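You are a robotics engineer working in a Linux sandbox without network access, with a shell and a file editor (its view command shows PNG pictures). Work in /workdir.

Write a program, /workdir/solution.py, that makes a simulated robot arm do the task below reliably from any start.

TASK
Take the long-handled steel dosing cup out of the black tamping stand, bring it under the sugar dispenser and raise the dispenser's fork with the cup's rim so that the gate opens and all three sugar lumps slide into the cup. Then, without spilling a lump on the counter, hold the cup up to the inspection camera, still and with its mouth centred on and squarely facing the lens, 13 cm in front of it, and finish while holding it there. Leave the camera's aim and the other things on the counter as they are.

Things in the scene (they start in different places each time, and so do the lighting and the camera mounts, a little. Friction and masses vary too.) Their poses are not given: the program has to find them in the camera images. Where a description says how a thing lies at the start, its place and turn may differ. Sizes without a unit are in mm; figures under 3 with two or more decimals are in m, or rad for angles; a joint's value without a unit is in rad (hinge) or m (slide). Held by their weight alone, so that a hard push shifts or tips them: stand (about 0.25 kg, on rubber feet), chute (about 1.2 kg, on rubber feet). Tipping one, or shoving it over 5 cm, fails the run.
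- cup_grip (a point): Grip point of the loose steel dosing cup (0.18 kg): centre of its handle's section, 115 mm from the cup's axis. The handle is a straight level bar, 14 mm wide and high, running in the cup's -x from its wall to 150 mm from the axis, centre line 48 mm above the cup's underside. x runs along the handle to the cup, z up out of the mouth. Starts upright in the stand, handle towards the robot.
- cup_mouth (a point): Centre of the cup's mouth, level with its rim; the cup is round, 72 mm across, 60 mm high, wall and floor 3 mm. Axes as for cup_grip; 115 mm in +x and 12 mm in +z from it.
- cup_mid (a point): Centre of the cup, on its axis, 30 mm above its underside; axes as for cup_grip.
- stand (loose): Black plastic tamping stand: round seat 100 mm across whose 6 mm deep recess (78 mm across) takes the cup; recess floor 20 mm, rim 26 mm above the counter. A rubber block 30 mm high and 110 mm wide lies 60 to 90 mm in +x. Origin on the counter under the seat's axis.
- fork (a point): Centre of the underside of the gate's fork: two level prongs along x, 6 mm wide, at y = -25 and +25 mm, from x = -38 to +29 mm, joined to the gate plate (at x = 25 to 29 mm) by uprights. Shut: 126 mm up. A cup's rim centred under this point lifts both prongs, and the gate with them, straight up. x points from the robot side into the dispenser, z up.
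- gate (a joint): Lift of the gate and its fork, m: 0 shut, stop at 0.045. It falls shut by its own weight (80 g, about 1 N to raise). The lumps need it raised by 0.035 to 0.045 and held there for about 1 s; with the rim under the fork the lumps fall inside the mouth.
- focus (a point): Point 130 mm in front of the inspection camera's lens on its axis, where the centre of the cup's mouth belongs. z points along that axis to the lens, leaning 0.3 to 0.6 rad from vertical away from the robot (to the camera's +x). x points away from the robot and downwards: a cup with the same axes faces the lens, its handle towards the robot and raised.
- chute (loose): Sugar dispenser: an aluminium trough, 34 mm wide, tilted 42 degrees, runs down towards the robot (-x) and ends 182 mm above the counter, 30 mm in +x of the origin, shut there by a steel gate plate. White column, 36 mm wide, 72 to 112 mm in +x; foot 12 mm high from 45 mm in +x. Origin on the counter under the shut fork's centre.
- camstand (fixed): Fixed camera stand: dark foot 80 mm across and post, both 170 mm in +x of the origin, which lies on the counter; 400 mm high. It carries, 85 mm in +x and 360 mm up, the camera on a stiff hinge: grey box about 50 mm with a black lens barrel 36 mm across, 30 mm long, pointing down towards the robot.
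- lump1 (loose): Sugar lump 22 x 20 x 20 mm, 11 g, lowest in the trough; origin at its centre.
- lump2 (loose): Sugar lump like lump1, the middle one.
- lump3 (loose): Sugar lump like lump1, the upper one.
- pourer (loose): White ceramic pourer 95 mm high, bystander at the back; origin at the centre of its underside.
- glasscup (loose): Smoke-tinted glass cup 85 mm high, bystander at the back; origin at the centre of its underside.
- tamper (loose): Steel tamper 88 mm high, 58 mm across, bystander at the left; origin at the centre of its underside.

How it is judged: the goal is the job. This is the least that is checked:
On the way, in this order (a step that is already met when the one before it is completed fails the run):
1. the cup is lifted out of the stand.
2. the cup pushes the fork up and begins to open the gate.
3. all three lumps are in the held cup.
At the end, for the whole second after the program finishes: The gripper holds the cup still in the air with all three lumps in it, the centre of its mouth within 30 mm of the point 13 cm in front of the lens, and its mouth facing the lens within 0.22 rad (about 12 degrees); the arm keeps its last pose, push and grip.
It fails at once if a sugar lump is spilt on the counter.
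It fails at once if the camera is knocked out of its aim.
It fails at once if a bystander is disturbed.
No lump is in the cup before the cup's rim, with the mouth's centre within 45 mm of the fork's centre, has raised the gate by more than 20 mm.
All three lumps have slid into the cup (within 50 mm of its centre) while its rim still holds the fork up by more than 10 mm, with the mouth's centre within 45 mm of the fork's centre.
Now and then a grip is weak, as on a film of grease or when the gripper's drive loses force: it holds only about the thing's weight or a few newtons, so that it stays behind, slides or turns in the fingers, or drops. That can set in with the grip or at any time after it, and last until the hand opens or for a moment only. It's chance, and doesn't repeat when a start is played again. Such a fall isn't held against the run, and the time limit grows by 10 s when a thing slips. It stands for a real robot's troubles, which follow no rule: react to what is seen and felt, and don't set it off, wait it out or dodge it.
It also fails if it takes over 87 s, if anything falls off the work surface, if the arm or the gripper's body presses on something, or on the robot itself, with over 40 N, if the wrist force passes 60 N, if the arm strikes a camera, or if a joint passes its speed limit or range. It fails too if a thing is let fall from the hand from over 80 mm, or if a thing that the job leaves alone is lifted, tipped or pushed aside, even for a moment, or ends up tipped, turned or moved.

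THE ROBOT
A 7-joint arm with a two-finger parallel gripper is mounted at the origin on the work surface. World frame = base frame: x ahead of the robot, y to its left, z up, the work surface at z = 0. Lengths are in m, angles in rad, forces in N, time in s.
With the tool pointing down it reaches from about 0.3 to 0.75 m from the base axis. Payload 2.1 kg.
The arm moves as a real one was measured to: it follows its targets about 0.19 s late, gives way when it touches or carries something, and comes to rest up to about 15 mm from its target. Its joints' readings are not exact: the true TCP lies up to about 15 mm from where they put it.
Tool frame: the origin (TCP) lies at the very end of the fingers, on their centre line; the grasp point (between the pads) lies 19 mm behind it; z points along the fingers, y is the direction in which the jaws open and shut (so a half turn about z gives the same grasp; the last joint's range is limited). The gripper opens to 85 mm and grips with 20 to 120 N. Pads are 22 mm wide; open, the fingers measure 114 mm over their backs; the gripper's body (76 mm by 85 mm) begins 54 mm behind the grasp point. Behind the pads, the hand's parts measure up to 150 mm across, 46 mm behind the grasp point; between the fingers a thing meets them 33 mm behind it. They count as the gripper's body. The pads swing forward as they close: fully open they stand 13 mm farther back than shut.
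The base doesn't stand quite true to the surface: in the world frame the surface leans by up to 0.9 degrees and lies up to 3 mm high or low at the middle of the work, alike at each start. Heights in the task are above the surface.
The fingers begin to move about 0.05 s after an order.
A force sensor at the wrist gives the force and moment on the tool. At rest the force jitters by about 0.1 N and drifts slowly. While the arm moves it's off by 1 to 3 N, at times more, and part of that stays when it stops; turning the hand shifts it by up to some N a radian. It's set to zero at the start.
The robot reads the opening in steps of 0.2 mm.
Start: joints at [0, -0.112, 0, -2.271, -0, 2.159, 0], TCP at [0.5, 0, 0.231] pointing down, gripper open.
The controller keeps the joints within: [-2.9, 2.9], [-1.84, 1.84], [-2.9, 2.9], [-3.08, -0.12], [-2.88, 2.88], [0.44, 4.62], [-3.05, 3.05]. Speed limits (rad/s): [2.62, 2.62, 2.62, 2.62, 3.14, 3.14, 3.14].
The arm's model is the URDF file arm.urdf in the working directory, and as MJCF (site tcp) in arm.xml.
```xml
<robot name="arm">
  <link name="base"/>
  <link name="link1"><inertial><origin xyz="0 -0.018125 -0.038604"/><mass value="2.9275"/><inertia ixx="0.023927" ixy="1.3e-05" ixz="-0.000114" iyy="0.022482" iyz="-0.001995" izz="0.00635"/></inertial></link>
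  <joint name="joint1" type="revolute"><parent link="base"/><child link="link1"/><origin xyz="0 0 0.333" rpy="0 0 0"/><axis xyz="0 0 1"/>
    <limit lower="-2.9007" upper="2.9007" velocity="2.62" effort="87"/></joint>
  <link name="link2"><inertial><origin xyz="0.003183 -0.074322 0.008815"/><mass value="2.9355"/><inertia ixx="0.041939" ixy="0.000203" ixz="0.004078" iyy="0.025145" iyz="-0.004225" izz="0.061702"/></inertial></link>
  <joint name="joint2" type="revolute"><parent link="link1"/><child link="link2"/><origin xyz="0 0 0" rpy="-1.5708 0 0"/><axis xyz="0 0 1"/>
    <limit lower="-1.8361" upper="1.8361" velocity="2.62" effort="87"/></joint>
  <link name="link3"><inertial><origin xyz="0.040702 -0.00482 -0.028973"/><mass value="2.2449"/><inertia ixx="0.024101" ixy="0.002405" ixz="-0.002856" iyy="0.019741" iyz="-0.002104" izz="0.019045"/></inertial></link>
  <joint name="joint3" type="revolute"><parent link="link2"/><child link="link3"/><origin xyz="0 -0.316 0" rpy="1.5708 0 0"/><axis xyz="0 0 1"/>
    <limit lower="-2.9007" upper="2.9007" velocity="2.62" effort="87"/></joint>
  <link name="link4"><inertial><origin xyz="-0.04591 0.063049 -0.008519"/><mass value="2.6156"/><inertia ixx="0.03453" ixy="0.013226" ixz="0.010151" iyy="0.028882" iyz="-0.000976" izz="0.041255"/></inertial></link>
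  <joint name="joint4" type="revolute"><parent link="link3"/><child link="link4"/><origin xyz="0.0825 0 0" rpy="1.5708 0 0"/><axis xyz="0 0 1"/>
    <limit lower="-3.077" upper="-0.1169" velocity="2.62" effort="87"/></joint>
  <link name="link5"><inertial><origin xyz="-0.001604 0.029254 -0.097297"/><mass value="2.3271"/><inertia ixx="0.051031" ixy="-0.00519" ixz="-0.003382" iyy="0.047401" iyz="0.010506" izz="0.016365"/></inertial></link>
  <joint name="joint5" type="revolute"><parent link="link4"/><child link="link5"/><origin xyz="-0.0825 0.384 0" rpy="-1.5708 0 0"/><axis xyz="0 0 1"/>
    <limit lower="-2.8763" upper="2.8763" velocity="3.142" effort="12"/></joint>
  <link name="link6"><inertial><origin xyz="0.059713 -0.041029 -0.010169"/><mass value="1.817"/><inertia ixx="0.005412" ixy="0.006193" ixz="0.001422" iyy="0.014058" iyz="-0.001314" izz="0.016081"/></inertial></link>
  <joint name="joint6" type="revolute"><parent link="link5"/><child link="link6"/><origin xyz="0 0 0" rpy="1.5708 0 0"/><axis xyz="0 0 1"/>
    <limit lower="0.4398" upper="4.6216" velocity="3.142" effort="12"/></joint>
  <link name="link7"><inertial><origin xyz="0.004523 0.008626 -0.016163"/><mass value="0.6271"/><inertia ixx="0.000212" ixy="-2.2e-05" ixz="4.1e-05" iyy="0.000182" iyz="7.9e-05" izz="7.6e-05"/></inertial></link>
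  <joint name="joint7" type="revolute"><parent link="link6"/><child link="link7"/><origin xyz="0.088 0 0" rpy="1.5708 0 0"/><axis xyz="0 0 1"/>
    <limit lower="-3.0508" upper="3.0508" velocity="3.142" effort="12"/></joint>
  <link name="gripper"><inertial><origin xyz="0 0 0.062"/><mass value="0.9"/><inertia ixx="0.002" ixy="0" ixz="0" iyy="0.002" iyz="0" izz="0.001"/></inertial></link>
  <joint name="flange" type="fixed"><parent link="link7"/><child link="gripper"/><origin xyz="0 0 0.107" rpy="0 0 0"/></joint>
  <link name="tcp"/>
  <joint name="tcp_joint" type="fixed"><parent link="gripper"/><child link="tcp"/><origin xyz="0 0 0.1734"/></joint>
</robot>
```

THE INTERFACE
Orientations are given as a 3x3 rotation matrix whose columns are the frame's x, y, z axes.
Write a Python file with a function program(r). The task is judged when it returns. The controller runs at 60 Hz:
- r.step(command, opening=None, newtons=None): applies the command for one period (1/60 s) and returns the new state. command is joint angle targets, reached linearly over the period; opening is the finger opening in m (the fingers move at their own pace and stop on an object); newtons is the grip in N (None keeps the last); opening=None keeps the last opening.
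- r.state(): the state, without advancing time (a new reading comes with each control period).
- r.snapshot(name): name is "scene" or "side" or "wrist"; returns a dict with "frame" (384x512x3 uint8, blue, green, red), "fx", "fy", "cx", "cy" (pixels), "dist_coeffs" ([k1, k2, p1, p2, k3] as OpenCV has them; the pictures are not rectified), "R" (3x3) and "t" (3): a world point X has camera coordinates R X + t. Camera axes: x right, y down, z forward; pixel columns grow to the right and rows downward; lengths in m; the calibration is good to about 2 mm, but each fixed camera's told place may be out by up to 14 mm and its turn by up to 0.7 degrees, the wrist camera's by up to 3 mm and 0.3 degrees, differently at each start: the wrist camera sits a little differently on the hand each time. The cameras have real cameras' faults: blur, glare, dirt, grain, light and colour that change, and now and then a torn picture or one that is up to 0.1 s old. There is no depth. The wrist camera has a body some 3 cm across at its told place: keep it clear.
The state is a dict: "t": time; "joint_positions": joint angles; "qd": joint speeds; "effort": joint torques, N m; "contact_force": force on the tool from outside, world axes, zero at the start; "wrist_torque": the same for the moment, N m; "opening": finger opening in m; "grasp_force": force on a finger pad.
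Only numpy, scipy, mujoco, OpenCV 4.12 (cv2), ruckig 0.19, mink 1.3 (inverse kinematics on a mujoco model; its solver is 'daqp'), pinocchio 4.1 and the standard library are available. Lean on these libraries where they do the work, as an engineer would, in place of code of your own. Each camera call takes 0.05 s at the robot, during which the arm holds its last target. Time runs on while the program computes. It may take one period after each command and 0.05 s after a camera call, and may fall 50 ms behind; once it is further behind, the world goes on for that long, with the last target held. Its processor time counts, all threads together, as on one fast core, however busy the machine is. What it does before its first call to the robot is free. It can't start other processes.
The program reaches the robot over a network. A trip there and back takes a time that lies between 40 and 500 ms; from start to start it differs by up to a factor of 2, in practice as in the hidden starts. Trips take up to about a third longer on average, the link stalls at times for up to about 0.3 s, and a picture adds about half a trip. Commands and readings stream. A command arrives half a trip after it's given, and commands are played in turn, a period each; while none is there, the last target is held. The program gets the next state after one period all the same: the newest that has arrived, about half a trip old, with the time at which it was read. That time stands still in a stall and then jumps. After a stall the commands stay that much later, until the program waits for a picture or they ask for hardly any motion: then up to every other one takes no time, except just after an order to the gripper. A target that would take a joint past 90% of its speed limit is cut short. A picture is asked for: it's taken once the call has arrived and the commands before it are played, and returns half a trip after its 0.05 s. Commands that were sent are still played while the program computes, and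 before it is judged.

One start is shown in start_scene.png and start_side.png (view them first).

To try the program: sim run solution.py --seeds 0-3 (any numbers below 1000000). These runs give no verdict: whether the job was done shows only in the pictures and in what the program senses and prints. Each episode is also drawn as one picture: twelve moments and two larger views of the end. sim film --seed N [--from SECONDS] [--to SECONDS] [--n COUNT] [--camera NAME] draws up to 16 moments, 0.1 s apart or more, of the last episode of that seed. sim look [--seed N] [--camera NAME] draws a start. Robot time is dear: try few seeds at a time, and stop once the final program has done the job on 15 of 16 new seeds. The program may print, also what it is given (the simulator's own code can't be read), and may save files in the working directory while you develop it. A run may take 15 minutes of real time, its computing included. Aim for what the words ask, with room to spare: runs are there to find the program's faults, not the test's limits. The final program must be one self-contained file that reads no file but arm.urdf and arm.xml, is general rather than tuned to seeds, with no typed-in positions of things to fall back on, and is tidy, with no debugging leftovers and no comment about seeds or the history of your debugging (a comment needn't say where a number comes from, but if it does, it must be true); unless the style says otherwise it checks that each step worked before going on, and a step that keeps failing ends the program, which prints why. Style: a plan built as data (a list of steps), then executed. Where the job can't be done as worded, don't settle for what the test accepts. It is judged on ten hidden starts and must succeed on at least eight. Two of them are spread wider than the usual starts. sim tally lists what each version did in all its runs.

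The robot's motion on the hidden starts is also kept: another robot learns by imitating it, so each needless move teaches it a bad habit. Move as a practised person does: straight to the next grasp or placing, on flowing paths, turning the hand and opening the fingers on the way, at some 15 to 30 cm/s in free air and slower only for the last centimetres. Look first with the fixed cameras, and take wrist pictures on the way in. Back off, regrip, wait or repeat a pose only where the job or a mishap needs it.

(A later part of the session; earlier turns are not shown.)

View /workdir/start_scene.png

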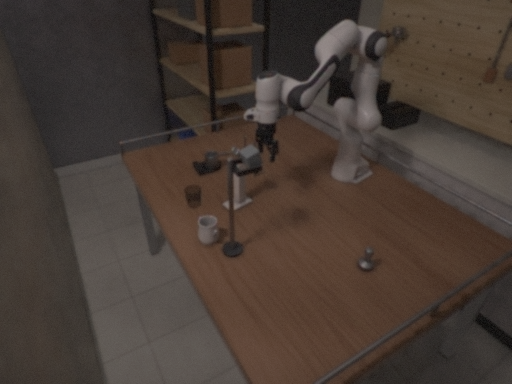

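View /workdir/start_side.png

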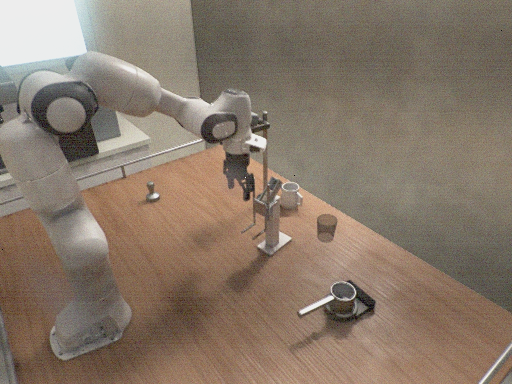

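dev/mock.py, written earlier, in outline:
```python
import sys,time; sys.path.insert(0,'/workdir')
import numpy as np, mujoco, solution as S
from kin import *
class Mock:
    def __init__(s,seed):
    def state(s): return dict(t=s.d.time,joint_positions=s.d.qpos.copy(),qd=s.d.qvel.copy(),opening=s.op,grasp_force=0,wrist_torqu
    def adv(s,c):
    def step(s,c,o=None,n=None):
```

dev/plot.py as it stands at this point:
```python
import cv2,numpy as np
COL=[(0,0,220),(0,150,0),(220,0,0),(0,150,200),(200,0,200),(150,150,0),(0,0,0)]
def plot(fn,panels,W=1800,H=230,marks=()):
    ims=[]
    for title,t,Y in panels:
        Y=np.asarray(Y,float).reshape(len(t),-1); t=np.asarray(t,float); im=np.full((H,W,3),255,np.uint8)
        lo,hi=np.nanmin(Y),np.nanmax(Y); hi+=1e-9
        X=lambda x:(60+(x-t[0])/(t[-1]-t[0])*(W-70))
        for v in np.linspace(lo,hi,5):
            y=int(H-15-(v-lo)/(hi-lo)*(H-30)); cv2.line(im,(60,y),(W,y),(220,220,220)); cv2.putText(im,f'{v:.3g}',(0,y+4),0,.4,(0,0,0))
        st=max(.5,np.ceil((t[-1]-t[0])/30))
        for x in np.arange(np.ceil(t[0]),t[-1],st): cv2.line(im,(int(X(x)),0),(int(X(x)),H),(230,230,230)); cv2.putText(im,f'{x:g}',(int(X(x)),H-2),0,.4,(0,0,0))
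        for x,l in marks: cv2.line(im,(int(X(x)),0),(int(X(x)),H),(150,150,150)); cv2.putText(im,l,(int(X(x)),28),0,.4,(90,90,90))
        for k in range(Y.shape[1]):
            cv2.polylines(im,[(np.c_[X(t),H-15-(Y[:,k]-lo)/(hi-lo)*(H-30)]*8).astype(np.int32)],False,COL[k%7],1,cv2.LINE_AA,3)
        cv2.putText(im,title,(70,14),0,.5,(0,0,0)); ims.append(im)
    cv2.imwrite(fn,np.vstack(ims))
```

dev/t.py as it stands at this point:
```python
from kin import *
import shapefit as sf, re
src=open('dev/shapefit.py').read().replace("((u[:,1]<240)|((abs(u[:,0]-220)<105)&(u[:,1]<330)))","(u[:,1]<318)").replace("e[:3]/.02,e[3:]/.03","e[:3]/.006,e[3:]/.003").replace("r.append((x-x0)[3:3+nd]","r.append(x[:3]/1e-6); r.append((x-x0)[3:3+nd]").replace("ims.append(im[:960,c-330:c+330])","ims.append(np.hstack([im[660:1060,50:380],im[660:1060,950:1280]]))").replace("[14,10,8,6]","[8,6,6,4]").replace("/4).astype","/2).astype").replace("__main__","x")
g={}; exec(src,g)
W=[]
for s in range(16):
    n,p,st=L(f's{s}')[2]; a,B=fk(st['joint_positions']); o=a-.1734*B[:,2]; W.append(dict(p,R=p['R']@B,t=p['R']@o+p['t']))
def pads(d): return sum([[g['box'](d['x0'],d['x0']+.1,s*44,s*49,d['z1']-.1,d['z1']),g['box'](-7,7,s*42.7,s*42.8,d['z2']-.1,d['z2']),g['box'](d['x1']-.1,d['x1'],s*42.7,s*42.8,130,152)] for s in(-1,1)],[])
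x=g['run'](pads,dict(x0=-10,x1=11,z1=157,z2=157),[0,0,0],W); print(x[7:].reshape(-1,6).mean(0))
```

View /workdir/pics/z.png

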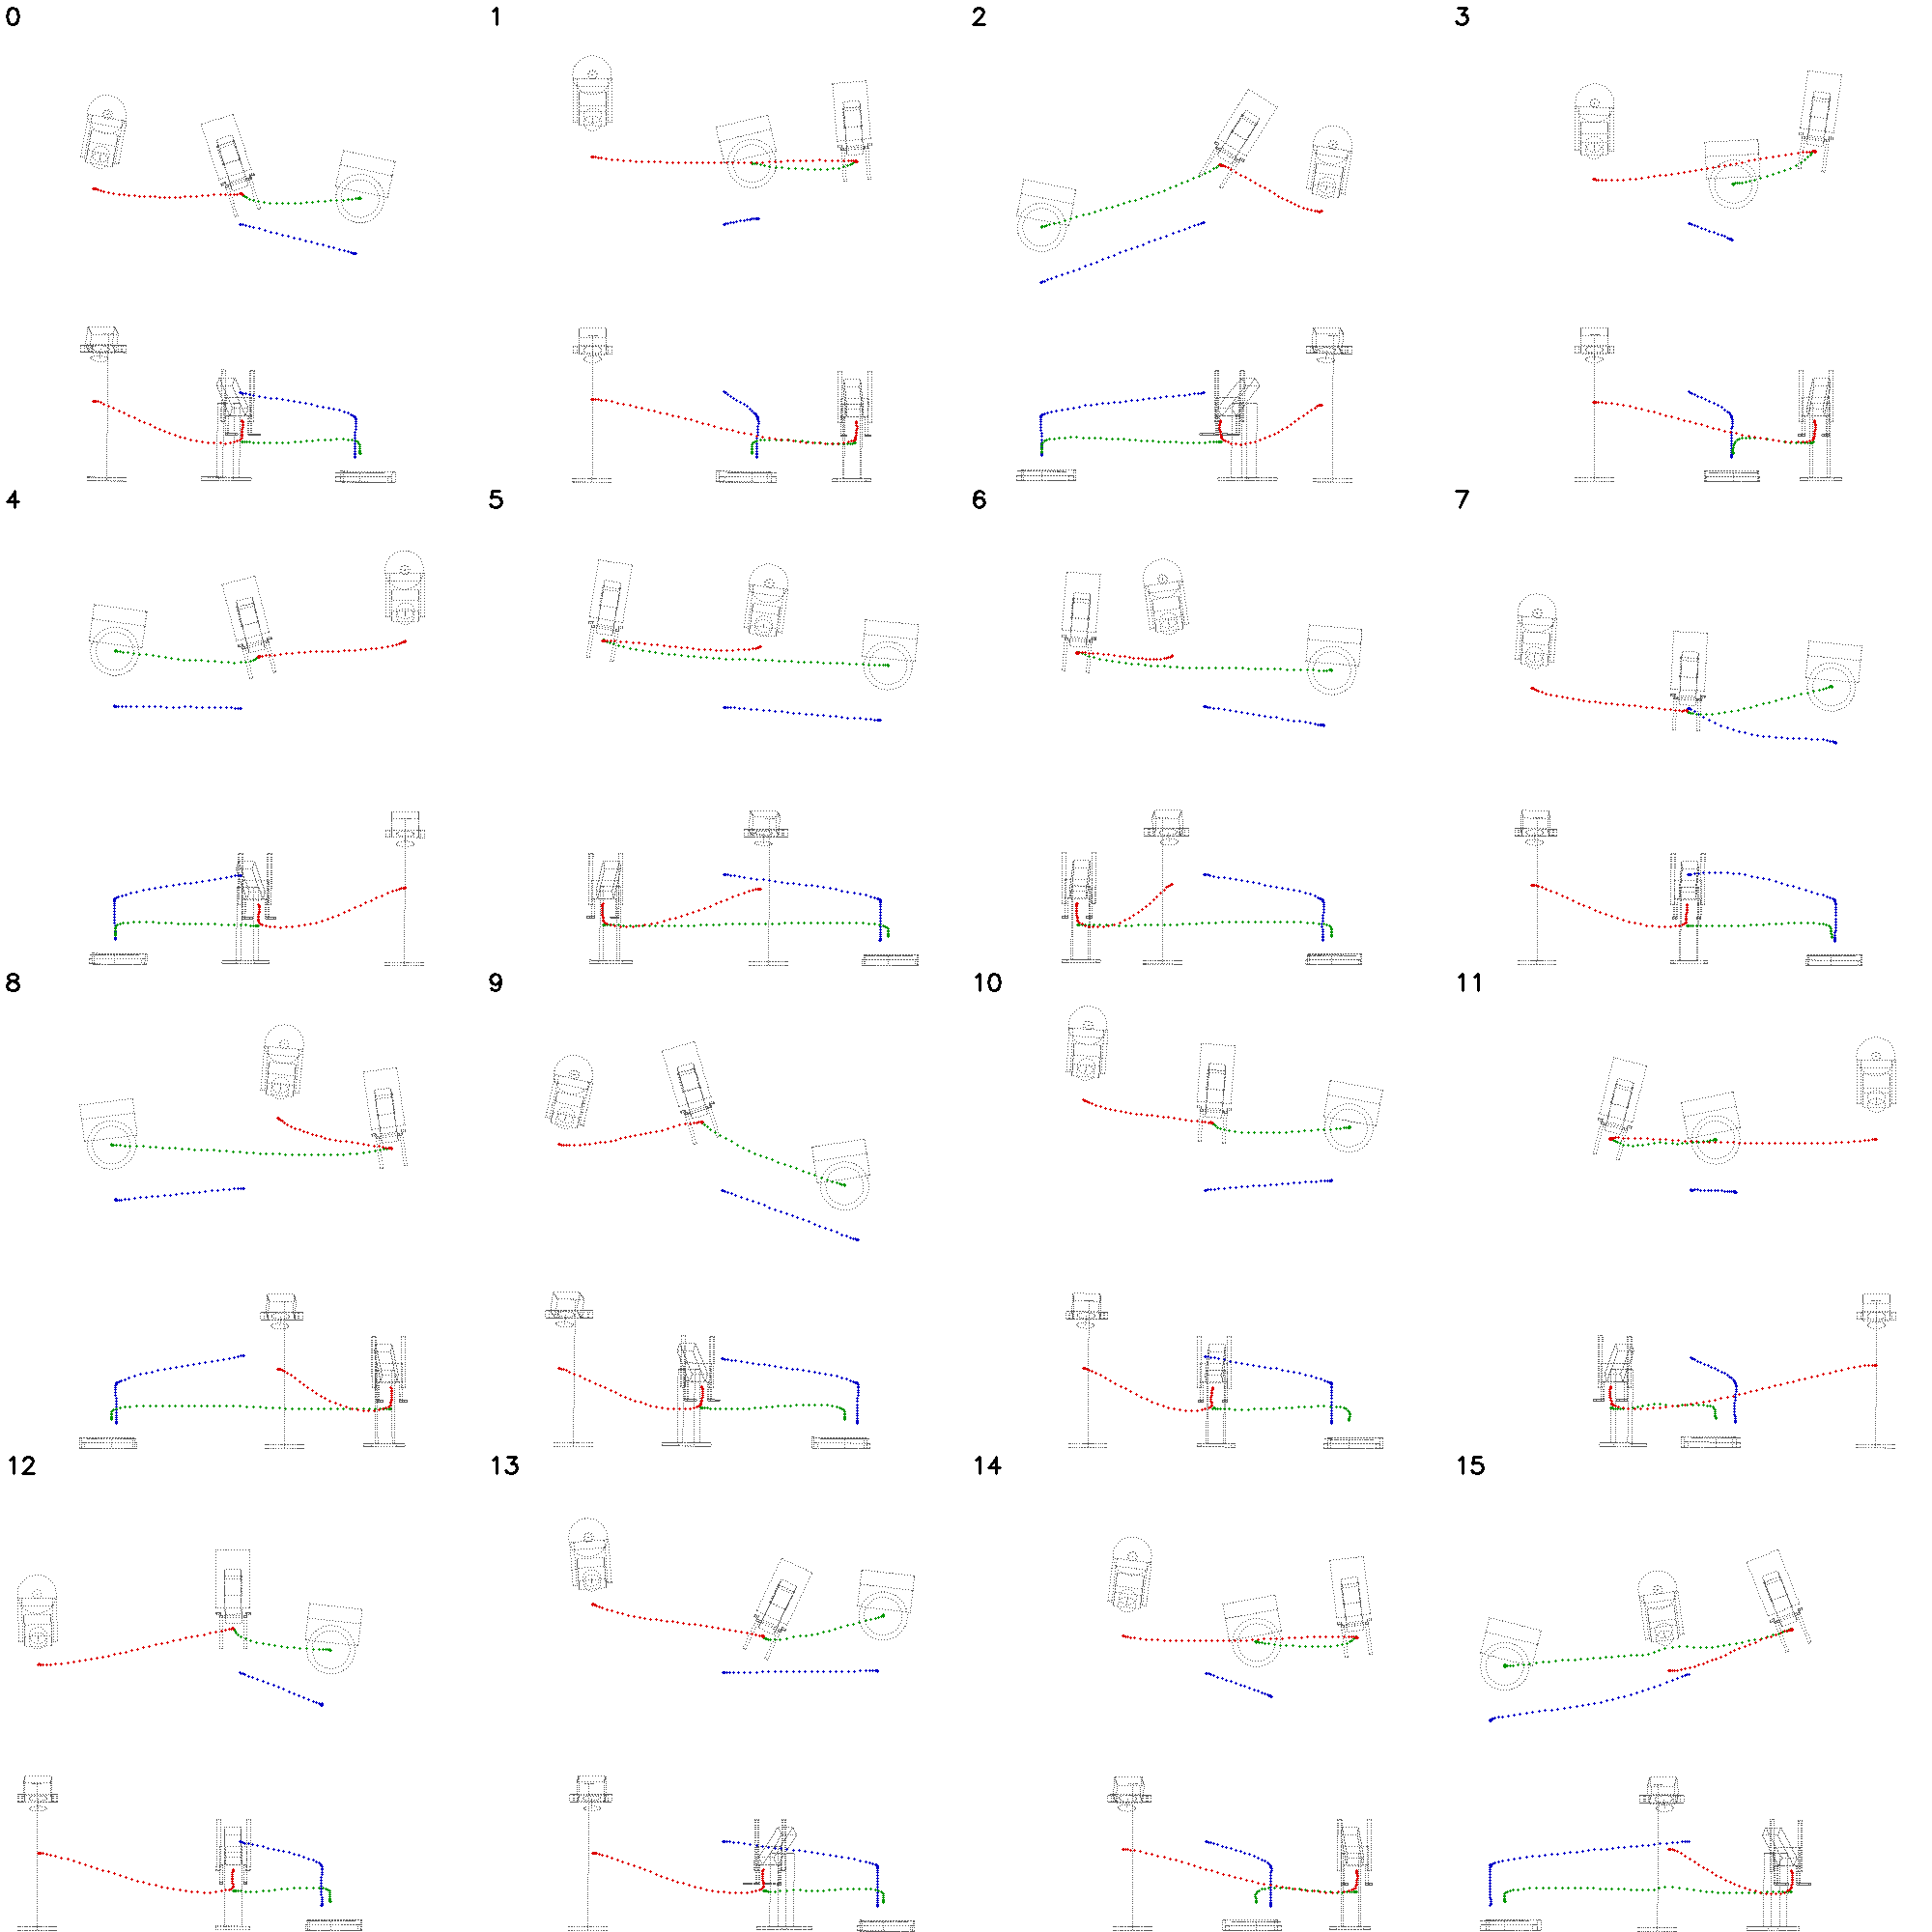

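```bash
cd /workdir; export OMP_NUM_THREADS=1 OPENBLAS_NUM_THREADS=1; cat > dev/t.py <<'E'
import sys,pickle,os
from mock import *
from plot import plot
sc={}
for seed in range(16):
    r=Mock(seed); job=r.job=S.Job(); job.arm.connect(r); r.phase=''; job.find_things(); sc[seed]=(job.scene.mean.copy())
for lean,c3,c5 in ((.35,.01,.01),(.2,.01,.003),(.2,.01,.01),(.2,.005,.01),(.1,.01,.01)):
  res=[]
  for seed in range(16):
    r=Mock(seed); job=r.job=S.Job(); job.arm.connect(r); job.scene.mean=sc[seed].copy(); job.scene.update=lambda *a:None; job.look=lambda *a:None; job.lean=min(lean,.15) if seed==7 else lean
    job.arm.elbow_task.set_cost([0,0,c3,0,c5,0,0])
    for st in S.PLAN[1:]: r.phase=st.__name__; st(job)
    Q=np.array([l[1] for l in r.log]); V=np.array([l[2] for l in r.log]); G=np.array([l[5] for l in r.log])
    res.append((abs(V).max(),Q[:,5].max(),abs(np.diff(Q,axis=0)).sum(),G[-1,3:].min()*1000))
  print(lean,c3,c5); print(np.array(res).T.round(1))
E
python dev/t.py
```

```text
0.35 0.01 0.01
[[ 3.5  1.7  2.6  3.7  3.4  2.2  2.5  1.2  2.8  2.1  1.2  5.6  8.6  4.   1.7  5.5]
 [ 3.1  3.2  2.9  3.2  3.1  3.1  3.2  2.9  3.1  3.   3.1  3.1  3.2  3.1  3.   3.2]
 [18.4 15.7 14.9 16.6 18.1 18.6 20.7 12.  20.3 16.9 10.1 21.6 19.5 17.4 16.4 26.9]
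 [79.  80.5 80.9 81.6 80.9 80.6 80.3 44.2 80.5 81.1 81.1 80.5 78.  81.1 80.4 80.5]]
0.2 0.01 0.003
[[ 1.7  1.3  1.7  1.2  1.5  1.   1.3  1.2  1.4  1.4  1.2  2.3  0.8  1.7  1.4  1.8]
 [ 2.9  2.9  2.8  3.   2.9  2.9  2.9  2.9  2.9  2.8  2.9  2.9  3.   2.9  2.9  2.9]
 [10.2  9.8  9.9  8.1 10.5 11.6 11.  11.5 12.1 11.2  7.8 13.7  8.7 10.3 10.7 16.3]
 [54.7 54.1 53.8 53.8 54.3 53.9 54.2 44.8 54.1 53.3 53.9 54.5 54.1 53.7 53.2 53.5]]
0.2 0.01 0.01
[[ 1.7  1.3  1.6  1.2  1.5  0.9  1.3  1.2  1.3  1.3  1.2  2.3  0.8  1.7  1.4  1.8]
 [ 2.9  2.9  2.8  3.   2.9  2.9  2.9  2.9  2.9  2.9  2.9  2.9  3.   2.9  2.9  2.9]
 [10.7 10.2 10.7  8.3 11.  12.2 11.7 12.  12.8 11.9  7.9 14.5  9.  10.8 11.5 17.4]
 [53.8 53.6 53.1 53.6 53.8 53.6 53.6 44.2 53.4 53.9 53.9 53.5 54.  53.6 54.3 53.1]]
0.2 0.005 0.01
[[ 1.7  1.3  1.6  1.2  1.4  1.   1.3  1.5  1.4  1.6  1.2  2.3  1.   1.7  1.7  1.9]
 [ 2.9  2.9  2.8  3.   2.9  2.9  2.9  2.9  2.9  2.9  2.9  2.9  3.   2.9  2.9  2.9]
 [12.7 10.9 13.3  9.1 12.5 13.2 13.2 13.2 14.3 14.7  8.1 17.1  9.9 11.9 14.4 20.5]
 [53.1 53.5 53.1 53.4 53.5 53.4 53.4 43.9 53.3 53.4 53.8 53.1 53.5 53.4 53.2 53. ]]
0.1 0.01 0.01
[[ 1.3  0.9  1.3  0.9  1.1  0.7  1.2  1.1  1.1  1.1  1.3  1.7  0.8  1.2  1.2  1.3]
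 [ 2.8  2.8  2.7  2.8  2.7  2.7  2.8  2.8  2.7  2.7  2.7  2.8  2.8  2.7  2.8  2.8]
 [ 8.8  8.9  8.7  7.2  9.1 10.1  9.4 11.1 10.5 10.   7.5 11.9  7.7  9.1  9.4 14.4]
 [34.9 34.7 34.7 34.6 35.1 34.8 34.8 34.9 34.5 35.  34.9 34.9 34.8 34.8 34.7 34.6]]
```

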